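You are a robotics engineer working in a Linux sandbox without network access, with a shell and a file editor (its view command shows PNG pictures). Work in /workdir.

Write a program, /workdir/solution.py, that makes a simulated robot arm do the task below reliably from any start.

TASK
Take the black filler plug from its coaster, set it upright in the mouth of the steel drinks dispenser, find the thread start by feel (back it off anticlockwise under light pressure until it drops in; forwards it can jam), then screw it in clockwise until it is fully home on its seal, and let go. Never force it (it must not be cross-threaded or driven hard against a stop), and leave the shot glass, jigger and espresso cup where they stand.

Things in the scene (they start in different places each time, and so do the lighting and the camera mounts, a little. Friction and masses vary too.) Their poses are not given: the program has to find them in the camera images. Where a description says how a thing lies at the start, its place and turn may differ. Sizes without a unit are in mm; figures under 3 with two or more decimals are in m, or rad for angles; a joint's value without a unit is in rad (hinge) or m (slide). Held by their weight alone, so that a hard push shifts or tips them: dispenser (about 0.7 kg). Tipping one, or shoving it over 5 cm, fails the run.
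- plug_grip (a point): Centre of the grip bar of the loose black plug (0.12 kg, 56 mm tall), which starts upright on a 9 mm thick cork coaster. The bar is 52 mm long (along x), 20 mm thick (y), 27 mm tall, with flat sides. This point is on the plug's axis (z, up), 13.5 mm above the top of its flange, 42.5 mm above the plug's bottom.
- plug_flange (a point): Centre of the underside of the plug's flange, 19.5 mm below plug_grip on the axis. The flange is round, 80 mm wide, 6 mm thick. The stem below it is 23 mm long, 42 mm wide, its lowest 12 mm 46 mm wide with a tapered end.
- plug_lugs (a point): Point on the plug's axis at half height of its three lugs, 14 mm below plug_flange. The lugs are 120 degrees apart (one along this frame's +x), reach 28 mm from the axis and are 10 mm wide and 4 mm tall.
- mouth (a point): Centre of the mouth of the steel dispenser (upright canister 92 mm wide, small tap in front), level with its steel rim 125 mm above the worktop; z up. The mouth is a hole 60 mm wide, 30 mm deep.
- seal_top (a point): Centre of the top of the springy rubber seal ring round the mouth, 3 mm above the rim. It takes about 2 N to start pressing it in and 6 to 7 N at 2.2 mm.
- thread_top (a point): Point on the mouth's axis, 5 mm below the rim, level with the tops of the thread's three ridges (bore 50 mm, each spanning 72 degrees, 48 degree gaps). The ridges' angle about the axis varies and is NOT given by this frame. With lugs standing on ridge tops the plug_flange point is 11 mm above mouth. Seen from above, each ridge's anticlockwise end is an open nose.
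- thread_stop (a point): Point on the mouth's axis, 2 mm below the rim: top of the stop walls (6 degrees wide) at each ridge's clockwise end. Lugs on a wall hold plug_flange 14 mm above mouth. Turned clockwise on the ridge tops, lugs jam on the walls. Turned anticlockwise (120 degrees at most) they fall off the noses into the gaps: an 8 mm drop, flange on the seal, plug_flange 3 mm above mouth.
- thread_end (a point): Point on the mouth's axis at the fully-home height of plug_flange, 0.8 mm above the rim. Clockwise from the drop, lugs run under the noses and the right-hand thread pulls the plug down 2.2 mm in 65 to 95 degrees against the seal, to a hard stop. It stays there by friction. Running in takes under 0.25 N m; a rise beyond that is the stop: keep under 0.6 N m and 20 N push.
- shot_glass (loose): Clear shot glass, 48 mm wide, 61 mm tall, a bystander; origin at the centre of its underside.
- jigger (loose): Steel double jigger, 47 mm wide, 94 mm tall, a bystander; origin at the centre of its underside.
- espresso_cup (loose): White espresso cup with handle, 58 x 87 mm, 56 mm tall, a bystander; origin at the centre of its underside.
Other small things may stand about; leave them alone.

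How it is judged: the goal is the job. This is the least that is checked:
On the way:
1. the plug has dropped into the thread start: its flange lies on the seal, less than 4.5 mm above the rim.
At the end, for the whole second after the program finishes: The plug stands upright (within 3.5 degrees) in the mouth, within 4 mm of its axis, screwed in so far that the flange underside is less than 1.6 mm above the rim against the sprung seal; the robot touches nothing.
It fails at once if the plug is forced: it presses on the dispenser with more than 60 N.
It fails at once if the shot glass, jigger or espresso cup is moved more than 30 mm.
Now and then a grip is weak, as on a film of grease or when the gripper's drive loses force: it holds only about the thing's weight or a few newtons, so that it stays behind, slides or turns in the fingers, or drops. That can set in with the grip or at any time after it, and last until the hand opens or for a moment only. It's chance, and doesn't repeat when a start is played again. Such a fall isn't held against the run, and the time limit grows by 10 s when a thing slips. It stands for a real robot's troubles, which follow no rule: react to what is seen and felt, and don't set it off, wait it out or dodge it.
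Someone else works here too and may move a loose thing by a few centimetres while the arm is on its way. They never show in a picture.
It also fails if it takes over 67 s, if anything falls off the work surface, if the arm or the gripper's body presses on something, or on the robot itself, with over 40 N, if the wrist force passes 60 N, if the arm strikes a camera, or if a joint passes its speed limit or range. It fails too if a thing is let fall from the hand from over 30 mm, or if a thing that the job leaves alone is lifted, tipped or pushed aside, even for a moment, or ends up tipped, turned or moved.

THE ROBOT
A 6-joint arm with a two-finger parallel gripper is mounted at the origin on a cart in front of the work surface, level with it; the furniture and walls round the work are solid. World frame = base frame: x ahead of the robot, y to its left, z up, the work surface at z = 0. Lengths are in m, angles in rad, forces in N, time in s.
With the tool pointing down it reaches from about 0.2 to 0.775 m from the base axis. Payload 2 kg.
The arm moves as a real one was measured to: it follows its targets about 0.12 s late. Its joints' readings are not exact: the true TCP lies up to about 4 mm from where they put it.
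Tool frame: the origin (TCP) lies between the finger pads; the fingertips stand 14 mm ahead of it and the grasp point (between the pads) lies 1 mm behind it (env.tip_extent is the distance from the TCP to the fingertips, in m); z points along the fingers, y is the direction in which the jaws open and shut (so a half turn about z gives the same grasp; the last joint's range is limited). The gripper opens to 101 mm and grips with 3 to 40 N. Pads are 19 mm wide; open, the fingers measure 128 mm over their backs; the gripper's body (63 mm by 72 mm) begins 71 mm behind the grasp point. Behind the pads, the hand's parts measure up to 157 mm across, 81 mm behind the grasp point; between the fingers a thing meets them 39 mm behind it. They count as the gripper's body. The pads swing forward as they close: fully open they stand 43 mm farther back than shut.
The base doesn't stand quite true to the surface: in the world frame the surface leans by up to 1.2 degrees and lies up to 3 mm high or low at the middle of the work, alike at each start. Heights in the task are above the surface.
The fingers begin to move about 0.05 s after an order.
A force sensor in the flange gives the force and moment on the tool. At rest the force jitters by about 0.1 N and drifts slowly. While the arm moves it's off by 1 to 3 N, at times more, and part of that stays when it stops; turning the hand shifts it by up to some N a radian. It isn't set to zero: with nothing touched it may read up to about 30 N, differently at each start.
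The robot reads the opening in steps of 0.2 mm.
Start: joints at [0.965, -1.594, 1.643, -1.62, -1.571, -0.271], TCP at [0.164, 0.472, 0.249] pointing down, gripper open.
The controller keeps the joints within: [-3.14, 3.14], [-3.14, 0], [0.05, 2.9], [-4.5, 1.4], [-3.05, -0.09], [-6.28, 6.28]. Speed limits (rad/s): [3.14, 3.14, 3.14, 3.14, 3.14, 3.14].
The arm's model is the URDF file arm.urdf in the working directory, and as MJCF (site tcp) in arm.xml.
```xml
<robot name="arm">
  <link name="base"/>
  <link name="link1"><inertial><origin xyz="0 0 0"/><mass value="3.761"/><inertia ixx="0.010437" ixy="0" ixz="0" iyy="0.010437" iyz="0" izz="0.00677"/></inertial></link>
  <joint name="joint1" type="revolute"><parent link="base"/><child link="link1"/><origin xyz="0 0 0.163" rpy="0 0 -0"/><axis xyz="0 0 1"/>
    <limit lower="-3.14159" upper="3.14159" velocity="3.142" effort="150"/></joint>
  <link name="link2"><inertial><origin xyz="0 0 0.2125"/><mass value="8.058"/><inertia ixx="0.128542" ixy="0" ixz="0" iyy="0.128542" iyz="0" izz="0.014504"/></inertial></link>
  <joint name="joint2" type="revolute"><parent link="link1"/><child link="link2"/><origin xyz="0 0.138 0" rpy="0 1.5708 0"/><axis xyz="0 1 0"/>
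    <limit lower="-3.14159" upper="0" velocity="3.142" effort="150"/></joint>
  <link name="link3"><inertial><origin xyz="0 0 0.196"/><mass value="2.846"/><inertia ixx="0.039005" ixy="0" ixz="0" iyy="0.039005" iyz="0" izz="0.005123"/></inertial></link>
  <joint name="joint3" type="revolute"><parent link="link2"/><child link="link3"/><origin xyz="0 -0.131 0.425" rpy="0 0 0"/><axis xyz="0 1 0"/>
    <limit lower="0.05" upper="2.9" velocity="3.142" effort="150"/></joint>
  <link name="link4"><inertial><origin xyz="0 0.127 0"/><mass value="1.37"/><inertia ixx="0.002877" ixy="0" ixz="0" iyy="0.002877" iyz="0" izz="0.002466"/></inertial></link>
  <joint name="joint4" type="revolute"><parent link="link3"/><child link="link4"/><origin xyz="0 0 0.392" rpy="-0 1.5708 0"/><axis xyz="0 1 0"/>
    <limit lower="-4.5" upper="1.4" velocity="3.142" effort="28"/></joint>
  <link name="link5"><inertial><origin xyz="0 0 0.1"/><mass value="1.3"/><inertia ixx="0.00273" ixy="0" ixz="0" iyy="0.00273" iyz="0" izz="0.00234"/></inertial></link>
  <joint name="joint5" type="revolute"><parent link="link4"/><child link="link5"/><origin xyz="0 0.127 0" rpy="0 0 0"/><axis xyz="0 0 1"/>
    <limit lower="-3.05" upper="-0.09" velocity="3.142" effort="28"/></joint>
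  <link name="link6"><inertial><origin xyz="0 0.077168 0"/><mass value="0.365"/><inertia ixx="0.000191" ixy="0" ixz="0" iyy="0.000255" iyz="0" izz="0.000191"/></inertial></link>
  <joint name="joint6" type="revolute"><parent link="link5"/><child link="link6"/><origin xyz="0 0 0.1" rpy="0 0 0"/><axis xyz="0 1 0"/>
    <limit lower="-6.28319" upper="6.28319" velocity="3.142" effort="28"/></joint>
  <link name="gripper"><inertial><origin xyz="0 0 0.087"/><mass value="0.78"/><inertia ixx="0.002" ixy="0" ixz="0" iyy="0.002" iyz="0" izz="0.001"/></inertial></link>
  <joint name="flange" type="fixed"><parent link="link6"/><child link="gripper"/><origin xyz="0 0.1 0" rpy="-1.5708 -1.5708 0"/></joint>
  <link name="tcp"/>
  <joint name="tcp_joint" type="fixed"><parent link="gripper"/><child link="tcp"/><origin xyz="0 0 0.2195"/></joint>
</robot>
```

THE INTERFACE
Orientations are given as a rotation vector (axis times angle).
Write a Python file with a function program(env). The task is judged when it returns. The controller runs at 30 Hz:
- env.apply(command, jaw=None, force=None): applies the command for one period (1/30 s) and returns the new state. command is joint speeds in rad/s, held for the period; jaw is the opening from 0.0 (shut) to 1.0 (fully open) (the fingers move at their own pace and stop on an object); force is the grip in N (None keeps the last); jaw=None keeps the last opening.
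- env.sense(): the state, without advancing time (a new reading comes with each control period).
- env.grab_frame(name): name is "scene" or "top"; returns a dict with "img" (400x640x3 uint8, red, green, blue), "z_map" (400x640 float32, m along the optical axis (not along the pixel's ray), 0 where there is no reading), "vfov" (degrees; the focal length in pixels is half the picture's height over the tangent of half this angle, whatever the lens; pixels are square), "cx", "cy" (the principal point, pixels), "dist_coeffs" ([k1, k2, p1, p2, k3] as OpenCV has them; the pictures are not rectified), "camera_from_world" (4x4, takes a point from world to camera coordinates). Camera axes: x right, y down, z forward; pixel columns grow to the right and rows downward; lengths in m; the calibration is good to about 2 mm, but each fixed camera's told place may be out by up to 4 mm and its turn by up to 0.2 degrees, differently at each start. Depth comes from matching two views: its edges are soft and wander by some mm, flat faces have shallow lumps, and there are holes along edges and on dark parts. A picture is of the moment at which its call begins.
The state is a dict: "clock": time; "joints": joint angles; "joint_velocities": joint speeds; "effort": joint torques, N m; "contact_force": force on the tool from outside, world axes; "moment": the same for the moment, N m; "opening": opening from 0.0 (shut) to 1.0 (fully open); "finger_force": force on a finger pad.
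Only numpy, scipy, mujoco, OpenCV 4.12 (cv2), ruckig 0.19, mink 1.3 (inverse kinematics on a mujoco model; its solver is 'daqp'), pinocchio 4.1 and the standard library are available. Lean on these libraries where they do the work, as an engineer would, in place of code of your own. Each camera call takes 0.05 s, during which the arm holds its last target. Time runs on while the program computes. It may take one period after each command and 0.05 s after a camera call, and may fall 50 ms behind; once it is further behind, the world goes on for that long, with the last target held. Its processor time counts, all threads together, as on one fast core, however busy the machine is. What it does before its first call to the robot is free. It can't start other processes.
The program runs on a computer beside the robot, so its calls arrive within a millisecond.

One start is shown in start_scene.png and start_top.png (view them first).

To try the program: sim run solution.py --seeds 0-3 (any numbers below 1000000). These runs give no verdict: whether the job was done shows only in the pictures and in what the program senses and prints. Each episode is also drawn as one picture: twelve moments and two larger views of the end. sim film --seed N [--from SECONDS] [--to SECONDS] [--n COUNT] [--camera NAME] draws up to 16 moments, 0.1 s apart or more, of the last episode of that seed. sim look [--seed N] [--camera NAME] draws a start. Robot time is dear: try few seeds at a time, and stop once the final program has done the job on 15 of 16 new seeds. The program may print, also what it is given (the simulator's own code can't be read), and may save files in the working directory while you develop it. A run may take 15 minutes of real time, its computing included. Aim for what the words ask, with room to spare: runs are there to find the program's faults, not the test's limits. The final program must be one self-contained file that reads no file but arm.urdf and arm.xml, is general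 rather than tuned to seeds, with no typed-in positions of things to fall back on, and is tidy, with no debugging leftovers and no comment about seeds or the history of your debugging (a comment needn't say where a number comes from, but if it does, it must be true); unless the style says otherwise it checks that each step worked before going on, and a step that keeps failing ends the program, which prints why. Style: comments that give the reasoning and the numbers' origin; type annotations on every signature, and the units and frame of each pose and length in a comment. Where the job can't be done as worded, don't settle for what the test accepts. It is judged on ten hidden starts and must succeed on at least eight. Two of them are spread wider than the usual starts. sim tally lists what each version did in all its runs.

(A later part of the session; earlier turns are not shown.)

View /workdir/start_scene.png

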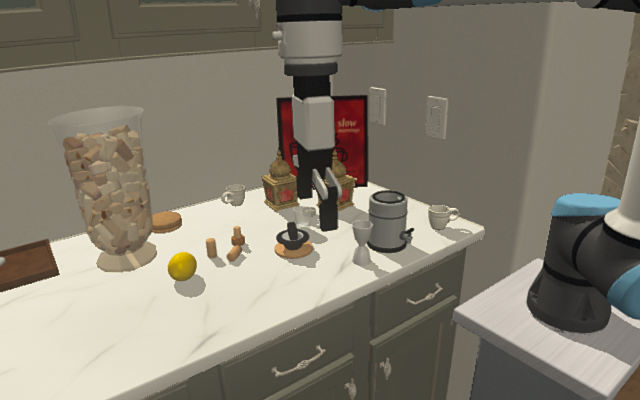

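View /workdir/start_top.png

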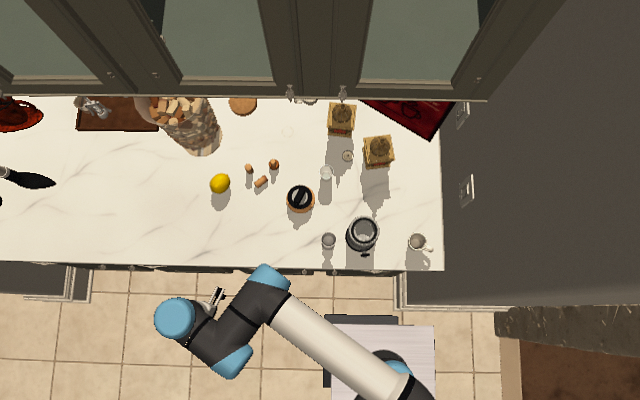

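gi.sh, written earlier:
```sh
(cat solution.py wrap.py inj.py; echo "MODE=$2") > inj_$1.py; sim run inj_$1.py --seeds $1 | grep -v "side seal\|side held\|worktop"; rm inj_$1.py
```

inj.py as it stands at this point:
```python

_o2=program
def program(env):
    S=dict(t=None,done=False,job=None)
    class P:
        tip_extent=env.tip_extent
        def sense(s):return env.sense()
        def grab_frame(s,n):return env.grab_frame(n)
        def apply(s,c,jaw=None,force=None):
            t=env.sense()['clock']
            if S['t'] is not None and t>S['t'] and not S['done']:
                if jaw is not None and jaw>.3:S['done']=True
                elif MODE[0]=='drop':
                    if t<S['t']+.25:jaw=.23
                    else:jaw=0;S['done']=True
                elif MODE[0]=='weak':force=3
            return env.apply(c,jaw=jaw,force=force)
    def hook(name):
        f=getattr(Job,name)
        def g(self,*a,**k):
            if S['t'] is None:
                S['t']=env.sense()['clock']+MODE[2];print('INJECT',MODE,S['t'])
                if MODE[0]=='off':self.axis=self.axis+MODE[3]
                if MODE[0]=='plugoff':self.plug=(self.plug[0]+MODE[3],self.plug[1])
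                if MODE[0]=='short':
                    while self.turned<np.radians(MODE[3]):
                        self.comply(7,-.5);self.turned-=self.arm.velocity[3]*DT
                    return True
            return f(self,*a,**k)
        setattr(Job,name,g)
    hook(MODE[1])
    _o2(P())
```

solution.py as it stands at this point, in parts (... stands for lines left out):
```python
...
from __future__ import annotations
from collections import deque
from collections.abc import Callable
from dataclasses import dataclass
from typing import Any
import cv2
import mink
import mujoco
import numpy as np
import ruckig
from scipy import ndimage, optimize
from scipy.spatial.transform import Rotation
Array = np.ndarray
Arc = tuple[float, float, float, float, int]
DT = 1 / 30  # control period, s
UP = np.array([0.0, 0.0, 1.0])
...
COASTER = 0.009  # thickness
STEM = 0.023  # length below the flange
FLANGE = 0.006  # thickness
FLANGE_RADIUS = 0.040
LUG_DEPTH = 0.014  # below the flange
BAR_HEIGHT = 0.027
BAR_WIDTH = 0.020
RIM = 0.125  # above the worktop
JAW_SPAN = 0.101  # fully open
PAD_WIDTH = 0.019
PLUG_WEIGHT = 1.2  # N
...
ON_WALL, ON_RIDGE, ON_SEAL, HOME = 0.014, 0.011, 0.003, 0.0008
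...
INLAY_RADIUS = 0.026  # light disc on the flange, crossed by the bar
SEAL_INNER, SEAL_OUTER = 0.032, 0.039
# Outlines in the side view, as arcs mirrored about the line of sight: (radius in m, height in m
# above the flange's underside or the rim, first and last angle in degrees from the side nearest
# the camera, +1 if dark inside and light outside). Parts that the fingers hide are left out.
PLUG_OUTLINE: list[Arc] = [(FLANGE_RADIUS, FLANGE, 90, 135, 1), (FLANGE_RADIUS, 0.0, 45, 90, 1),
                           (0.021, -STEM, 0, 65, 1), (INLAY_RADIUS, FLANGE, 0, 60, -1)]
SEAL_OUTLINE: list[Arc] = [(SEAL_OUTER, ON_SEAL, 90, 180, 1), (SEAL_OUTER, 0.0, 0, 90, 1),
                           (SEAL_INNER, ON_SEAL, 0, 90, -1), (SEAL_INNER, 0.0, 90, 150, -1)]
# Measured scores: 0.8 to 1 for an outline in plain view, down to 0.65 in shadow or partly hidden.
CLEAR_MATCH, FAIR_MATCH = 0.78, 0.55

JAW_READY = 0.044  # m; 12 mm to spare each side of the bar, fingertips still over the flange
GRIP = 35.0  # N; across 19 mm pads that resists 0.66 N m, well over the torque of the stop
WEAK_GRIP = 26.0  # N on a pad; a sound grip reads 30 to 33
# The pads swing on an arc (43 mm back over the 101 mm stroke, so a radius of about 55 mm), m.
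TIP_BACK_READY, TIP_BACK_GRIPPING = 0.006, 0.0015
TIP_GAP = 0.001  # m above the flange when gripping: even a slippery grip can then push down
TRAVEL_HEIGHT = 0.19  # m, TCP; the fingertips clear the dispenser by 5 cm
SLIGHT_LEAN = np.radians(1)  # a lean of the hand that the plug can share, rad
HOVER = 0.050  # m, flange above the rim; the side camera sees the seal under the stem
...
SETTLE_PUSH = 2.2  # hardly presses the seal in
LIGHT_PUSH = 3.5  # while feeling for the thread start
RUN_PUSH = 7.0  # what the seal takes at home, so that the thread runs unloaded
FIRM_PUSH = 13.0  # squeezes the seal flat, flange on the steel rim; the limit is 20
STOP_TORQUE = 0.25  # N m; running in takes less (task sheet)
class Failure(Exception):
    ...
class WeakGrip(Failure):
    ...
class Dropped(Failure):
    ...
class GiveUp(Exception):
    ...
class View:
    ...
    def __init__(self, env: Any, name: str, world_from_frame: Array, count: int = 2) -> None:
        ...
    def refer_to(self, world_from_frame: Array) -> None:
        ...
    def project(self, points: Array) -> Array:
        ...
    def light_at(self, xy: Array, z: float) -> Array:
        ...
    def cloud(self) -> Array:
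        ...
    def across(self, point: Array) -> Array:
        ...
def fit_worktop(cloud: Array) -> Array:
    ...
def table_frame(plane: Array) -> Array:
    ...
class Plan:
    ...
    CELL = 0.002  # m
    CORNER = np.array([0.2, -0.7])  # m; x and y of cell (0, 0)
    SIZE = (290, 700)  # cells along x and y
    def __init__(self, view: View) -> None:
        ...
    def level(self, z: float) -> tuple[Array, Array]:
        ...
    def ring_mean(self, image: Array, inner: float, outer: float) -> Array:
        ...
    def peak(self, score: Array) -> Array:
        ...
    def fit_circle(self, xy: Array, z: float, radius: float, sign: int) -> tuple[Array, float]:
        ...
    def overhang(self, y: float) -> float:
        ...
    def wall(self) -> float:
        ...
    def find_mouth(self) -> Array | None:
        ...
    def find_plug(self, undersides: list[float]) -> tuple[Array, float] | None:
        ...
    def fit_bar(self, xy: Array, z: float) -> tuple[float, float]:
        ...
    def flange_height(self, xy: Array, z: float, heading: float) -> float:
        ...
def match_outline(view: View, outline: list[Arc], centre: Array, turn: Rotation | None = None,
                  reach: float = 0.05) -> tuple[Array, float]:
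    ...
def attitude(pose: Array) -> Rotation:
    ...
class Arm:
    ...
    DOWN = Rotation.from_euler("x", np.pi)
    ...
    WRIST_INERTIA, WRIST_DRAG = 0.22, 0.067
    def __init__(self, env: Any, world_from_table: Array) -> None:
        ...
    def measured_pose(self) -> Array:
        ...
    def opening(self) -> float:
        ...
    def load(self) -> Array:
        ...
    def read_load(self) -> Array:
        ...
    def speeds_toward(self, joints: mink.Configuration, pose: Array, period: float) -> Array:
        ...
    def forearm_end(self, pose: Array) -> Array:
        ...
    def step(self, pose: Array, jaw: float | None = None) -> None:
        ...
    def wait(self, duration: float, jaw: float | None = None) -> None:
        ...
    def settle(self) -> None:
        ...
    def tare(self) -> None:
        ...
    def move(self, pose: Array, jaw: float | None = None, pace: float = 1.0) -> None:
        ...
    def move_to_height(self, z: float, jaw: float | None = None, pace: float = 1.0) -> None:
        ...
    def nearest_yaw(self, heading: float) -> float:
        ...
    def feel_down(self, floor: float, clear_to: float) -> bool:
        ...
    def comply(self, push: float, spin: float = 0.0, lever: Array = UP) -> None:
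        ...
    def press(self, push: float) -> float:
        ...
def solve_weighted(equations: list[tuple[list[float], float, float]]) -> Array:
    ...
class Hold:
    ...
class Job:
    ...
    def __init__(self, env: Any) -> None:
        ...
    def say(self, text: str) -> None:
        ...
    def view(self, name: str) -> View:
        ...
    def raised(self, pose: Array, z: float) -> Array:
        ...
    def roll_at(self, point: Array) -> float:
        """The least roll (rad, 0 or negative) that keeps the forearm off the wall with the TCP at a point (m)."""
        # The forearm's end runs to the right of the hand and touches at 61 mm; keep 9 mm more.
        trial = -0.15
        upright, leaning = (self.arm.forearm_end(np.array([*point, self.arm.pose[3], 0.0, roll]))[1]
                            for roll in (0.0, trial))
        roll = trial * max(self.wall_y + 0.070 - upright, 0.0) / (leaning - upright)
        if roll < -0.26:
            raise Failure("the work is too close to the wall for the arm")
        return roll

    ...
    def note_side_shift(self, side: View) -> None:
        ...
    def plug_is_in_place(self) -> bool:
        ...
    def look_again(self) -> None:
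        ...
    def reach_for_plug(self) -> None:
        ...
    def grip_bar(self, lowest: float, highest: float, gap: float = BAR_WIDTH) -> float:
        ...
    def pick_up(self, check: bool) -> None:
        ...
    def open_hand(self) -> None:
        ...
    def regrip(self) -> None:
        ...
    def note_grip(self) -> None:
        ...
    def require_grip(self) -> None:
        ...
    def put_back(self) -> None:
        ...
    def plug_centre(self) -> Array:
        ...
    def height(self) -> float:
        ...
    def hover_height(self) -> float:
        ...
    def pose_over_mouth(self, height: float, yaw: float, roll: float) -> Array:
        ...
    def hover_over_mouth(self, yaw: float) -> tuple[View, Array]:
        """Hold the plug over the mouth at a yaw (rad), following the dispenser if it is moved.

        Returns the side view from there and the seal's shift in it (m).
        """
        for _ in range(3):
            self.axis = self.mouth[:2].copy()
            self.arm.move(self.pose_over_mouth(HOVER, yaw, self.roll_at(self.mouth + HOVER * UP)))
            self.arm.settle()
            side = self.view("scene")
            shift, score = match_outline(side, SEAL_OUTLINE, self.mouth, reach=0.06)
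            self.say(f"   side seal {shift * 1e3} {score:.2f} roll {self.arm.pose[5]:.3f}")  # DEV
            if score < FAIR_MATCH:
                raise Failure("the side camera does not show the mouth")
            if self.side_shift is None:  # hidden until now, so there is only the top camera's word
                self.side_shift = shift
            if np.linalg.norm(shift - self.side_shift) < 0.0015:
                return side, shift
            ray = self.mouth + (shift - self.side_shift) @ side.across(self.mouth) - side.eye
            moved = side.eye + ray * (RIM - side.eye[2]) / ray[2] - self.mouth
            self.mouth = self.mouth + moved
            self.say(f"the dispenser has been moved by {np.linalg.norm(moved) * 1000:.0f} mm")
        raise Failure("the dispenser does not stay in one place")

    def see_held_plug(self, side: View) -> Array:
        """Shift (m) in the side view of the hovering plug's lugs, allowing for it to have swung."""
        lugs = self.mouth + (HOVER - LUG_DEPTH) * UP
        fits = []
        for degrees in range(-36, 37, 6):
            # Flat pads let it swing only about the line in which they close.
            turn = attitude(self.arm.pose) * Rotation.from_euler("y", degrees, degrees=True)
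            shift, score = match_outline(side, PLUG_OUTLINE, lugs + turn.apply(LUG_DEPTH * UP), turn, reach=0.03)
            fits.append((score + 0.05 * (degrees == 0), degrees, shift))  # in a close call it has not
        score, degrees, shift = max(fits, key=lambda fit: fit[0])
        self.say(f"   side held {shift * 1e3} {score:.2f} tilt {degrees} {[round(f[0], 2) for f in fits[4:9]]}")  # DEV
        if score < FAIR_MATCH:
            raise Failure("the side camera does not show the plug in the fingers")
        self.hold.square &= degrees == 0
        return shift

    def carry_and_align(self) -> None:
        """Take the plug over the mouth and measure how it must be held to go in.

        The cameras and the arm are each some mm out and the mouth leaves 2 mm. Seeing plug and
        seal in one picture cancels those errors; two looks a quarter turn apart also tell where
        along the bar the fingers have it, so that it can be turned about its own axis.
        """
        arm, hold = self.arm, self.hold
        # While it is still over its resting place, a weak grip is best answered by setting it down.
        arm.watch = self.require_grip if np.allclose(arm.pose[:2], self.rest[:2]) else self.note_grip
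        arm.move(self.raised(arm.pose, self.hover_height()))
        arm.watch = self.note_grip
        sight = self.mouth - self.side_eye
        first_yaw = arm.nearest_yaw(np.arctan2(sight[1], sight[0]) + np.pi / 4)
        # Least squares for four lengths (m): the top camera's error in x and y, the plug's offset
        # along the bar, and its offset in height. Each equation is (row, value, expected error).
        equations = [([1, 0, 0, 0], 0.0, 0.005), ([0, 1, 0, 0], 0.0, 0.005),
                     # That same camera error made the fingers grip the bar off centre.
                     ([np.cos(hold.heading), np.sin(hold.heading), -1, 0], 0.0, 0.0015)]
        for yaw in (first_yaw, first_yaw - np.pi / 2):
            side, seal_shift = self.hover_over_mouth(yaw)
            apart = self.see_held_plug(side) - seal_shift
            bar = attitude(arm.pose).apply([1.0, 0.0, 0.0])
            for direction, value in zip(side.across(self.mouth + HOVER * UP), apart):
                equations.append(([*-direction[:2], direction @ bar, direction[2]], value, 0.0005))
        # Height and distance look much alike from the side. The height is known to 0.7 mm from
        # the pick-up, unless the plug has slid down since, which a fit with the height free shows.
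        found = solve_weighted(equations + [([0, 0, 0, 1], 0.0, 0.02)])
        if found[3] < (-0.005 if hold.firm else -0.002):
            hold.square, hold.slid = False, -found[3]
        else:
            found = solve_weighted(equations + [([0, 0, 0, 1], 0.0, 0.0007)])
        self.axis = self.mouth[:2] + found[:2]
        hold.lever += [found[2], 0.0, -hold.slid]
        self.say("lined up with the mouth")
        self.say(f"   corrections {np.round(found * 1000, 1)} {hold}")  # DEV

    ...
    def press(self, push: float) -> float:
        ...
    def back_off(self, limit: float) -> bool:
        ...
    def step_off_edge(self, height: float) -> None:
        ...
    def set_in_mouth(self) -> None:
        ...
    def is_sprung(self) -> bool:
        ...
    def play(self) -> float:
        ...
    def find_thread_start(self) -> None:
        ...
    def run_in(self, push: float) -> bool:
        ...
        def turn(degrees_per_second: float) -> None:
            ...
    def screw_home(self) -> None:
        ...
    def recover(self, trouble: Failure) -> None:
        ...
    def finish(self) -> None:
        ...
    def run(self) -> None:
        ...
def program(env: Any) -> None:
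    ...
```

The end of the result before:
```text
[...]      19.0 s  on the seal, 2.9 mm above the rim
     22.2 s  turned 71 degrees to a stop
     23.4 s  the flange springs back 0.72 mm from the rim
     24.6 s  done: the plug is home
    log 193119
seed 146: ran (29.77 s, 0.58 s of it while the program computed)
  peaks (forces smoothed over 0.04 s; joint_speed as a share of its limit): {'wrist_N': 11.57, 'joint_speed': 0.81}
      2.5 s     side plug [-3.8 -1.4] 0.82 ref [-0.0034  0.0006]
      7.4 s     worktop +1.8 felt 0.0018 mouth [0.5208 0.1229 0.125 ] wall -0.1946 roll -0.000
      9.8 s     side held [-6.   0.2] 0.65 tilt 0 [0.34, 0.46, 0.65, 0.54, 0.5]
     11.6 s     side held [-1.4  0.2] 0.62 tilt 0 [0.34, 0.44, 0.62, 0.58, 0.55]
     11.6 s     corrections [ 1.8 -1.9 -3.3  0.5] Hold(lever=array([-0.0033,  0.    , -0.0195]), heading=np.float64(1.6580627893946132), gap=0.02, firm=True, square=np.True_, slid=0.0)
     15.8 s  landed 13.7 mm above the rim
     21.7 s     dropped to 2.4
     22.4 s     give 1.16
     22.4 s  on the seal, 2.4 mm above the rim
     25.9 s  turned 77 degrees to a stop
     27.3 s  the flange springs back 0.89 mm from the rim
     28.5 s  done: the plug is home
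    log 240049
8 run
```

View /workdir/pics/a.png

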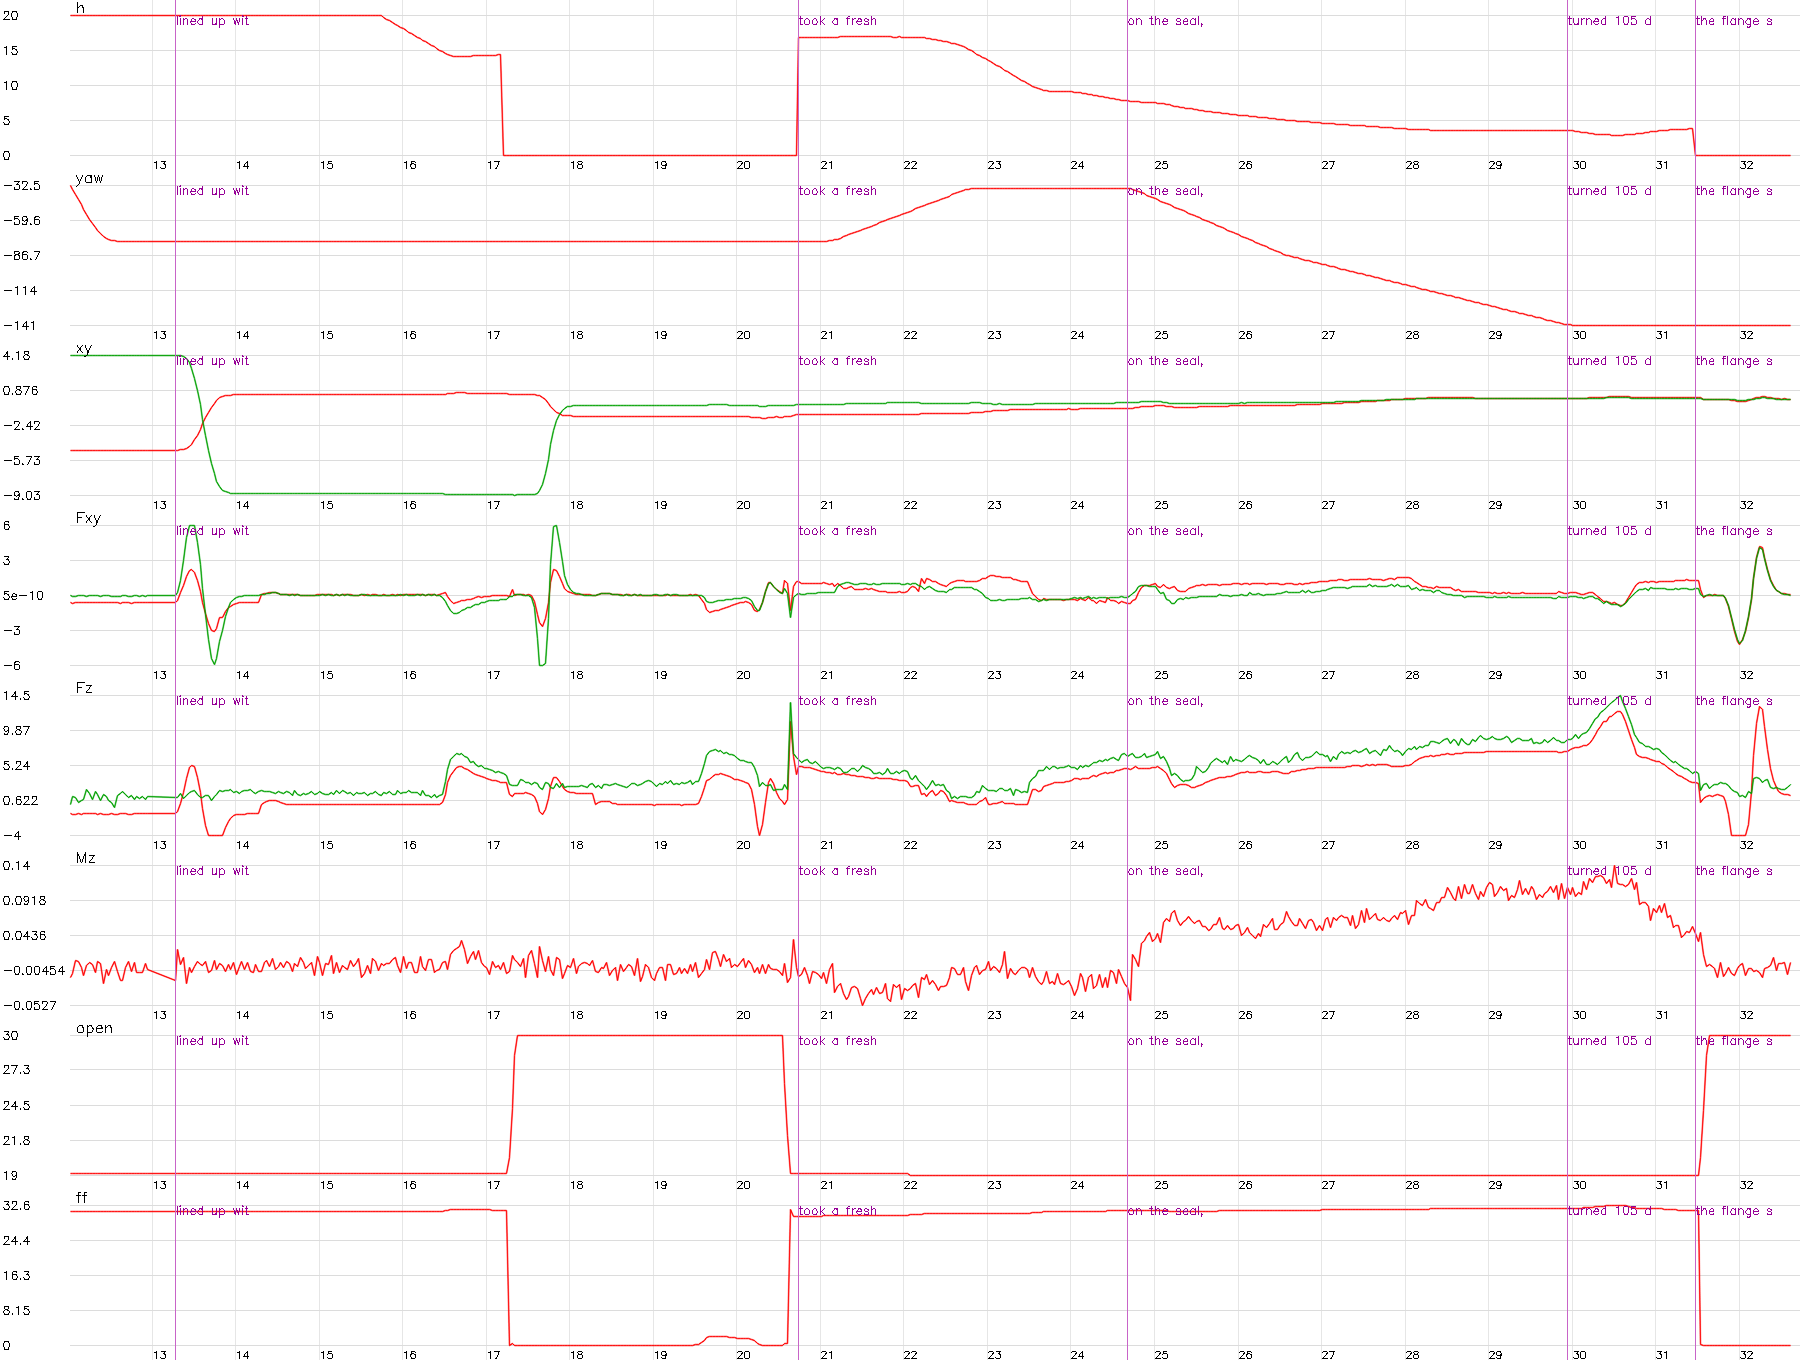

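```bash
cd /workdir; python - <<'E'
s=open('solution.py').read()
def R(a,b):
    global s
    assert s.count(a)==1,(s.count(a),a)
    s=s.replace(a,b)
R("touches at 61 mm; keep 9 mm more.","touches at 61 mm. The wall is seen\n        # up to 8 mm out, so keep 14 mm more.")
R("self.wall_y + 0.070","self.wall_y + 0.075")
R('''        if score < FAIR_MATCH:
            raise Failure("the side camera does not show the plug in the fingers")''','''        if score < FAIR_MATCH - 0.1:  # less proof will do, since the jaws feel the bar
            raise Failure("the side camera does not show the plug in the fingers")''')
R("down to 0.65 in shadow","down to 0.55 in shadow")
R("if np.allclose(arm.pose[:2], self.rest[:2]) else","if np.linalg.norm(arm.pose[:2] - self.rest[:2]) < 0.01 else")
open('solution.py','w').write(s)
s=open('inj.py').read()
s=s.replace("self.comply(7,-.5);","self.arm.comply(7,-.5,self.hold.lever);").replace("elif MODE[0]=='weak':force=3","""elif MODE[0]=='weak':force=3
                elif MODE[0]=='slide':
                    jaw=.205 if t<S['t']+MODE[3] else 0""")
open('inj.py','w').write(s)
E
f(){ bash gi.sh "$@" | grep -v "plug?\|printed\|lined up\|drawn\|1 run\|log "; }
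f 40 "('weak','carry_and_align',.45)" > o1 & f 41 "('weak','hover_over_mouth',.5)" > o2 & f 42 "('drop','carry_and_align',.35)" > o3 & f 43 "('short','run_in',0,45)" > o4; wait
f 44 "('plugoff','plug_is_in_place',0,[.015,-.012,0])" > o5 & f 45 "('slide','hover_over_mouth',1.2,.06)" > o6 & f 46 "('weak','run_in',3.1)" > o7 & f 47 "('drop','see_held_plug',.1)" > o8; wait; cat o[1-8]; rm o[1-8]
```

```text
seed 40: ran (36.93 s, 0.55 s of it while the program computed)
  peaks (forces smoothed over 0.04 s; joint_speed as a share of its limit): {'wrist_N': 11.39, 'joint_speed': 0.79}
      2.6 s     side plug [-12.   0.] 0.60 ref [-0.0112 -0.0008]
      7.6 s  gripped the plug
    INJECT ('weak', 'carry_and_align', 0.45) 8.0833
      8.1 s  the grip has gone weak
     15.1 s  took a fresh grip
     19.4 s     corrections [7.9 5.9 2.4 0.5] Hold(lever=array([ 0.0024,  0.    , -0.0195]), heading=np.float64(1.7976891295541593), gap=np.float64(0.02), firm=True, square=np.True_, slid=0.0)
     23.4 s  landed 14.0 mm above the rim
     28.9 s     dropped to 2.7
     29.6 s     give 1.17
     29.6 s  on the seal, 2.7 mm above the rim
     33.1 s  turned 77 degrees to a stop
     34.5 s  the flange springs back 0.76 mm from the rim
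     35.6 s  done: the plug is home
seed 41: ran (1.8 s, 0.25 s of it while the program computed)
  peaks (forces smoothed over 0.04 s; joint_speed as a share of its limit): {'wrist_N': 0.03, 'joint_speed': 0.0}
    Stopped: the top camera does not show both the plug and the dispenser's mouth
seed 42: ran (14.72 s, 0.57 s of it while the program computed)
  peaks (forces smoothed over 0.04 s; joint_speed as a share of its limit): {'wrist_N': 6.59, 'joint_speed': 0.45}
      2.6 s     side plug [-2.8  2.2] 0.94 ref [-0.003   0.0026]
      8.1 s  gripped the plug
    INJECT ('drop', 'carry_and_align', 0.35) 8.4667
      8.6 s  the grip has gone weak
      8.8 s  the plug has left the fingers
    Stopped: no upright plug is to be seen
seed 43: ran (31.6 s, 0.62 s of it while the program computed)
  peaks (forces smoothed over 0.04 s; joint_speed as a share of its limit): {'wrist_N': 11.96, 'joint_speed': 0.63}
      2.4 s     side plug [-0.6 -1.4] 0.78 ref [-0.0004  0.0006]
      7.4 s  gripped the plug
     11.5 s     corrections [ 1.  -1.7  0.6 -0.1] Hold(lever=array([ 0.0006,  0.    , -0.0195]), heading=np.float64(0.6806784082777884), gap=0.02, firm=True, square=np.True_, slid=0.0)
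     17.1 s  landed 2.6 mm above the rim
     18.0 s     give 1.13
     18.0 s  on the seal, 2.6 mm above the rim
    INJECT ('short', 'run_in', 0, 45) 18.0333
     19.7 s  turned 45 degrees to a stop
     22.8 s  the flange springs back 2.51 mm from the rim
     27.8 s  turned 90 degrees to a stop
     29.1 s  the flange springs back 0.82 mm from the rim
     30.3 s  done: the plug is home
seed 44: ran (30.37 s, 0.82 s of it while the program computed)
  peaks (forces smoothed over 0.04 s; joint_speed as a share of its limit): {'wrist_N': 11.96, 'joint_speed': 0.63}
    INJECT ('plugoff', 'plug_is_in_place', 0, [0.015, -0.012, 0]) 2.2917
      2.3 s     side plug [2.4 7.8] 0.99 ref [ 0.0016 -0.0018]
      2.3 s  the plug is hidden or has been moved: looking again
     11.5 s  gripped the plug
     15.6 s     corrections [-2.4 -1.2 -2.2  0.2] Hold(lever=array([-0.0022,  0.    , -0.0195]), heading=np.float64(0.20943951023931962), gap=0.02, firm=True, square=np.True_, slid=0.0)
     20.2 s  landed 10.5 mm above the rim
     22.3 s     dropped to 2.0
     23.0 s     give 1.14
     23.0 s  on the seal, 2.0 mm above the rim
     26.6 s  turned 77 degrees to a stop
     27.9 s  the flange springs back 0.87 mm from the rim
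     29.1 s  done: the plug is home
seed 45: ran (42.72 s, 1.1 s of it while the program computed)
  peaks (forces smoothed over 0.04 s; joint_speed as a share of its limit): {'wrist_N': 11.62, 'joint_speed': 0.63}
      2.7 s     side plug [-4.  3.] 0.97 ref [-0.0038  0.0016]
      7.3 s  gripped the plug
    INJECT ('slide', 'hover_over_mouth', 1.2, 0.06) 9.291699999999999
      9.8 s  the plug has left the fingers
     13.8 s     side plug [ 0.6 -0.4] 0.48 ref [-0.0038  0.0016]
     18.4 s  gripped the plug
     21.2 s     corrections [-7.3  5.9 -8.1 -7.5] Hold(lever=array([-0.0081,  0.    , -0.027 ]), heading=np.float64(0.06981317007977306), gap=0.02, firm=False, square=False, slid=np.float64(0.007497636528784171))
     24.8 s  landed 16.1 mm above the rim
     34.6 s  took a fresh grip
     35.7 s     give 1.27
     35.7 s  on the seal, 1.5 mm above the rim
     38.9 s  turned 71 degrees to a stop
     40.2 s  the flange springs back 0.84 mm from the rim
     41.4 s  done: the plug is home
seed 46: ran (34.13 s, 0.52 s of it while the program computed)
  peaks (forces smoothed over 0.04 s; joint_speed as a share of its limit): {'wrist_N': 11.67, 'joint_speed': 0.63}
      2.3 s     side plug [1.4 3. ] 0.76 ref [0.0024 0.0034]
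      7.0 s  gripped the plug
     11.2 s     corrections [-1.5  2.6  3.8 -0.4] Hold(lever=array([ 0.0038,  0.    , -0.0195]), heading=np.float64(1.4660765716752369), gap=0.02, firm=True, square=np.True_, slid=0.0)
     15.6 s  landed 11.2 mm above the rim
     19.7 s     dropped to 2.6
     20.4 s     give 1.15
     20.4 s  on the seal, 2.6 mm above the rim
    INJECT ('weak', 'run_in', 3.1) 23.466700000000003
     23.5 s  the grip has gone weak
     27.3 s  took a fresh grip
     30.2 s  turned 77 degrees to a stop
     31.7 s  the flange springs back 0.85 mm from the rim
     32.8 s  done: the plug is home
seed 47: ran (43.75 s, 1.07 s of it while the program computed)
  peaks (forces smoothed over 0.04 s; joint_speed as a share of its limit): {'wrist_N': 11.1, 'joint_speed': 0.79}
      2.6 s     side plug [ 2.4 -1.4] 0.91 ref [ 0.002  -0.0012]
      7.6 s  gripped the plug
    INJECT ('drop', 'see_held_plug', 0.1) 9.9833
     10.4 s  the plug has left the fingers
     15.6 s     side plug [-1.6 -4.8] 0.48 ref [ 0.002  -0.0012]
     20.7 s  gripped the plug
     23.6 s     corrections [ 1.  -5.1  4.5  1.6] Hold(lever=array([ 0.0045,  0.    , -0.0195]), heading=np.float64(0.12217304763960257), gap=0.02, firm=True, square=np.False_, slid=0.0)
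     27.1 s  landed 18.3 mm above the rim
     35.4 s  took a fresh grip
     36.6 s     give 1.27
     36.6 s  on the seal, 1.4 mm above the rim
     39.6 s  turned 70 degrees to a stop
     41.3 s  the flange springs back 0.96 mm from the rim
     42.5 s  done: the plug is home
```

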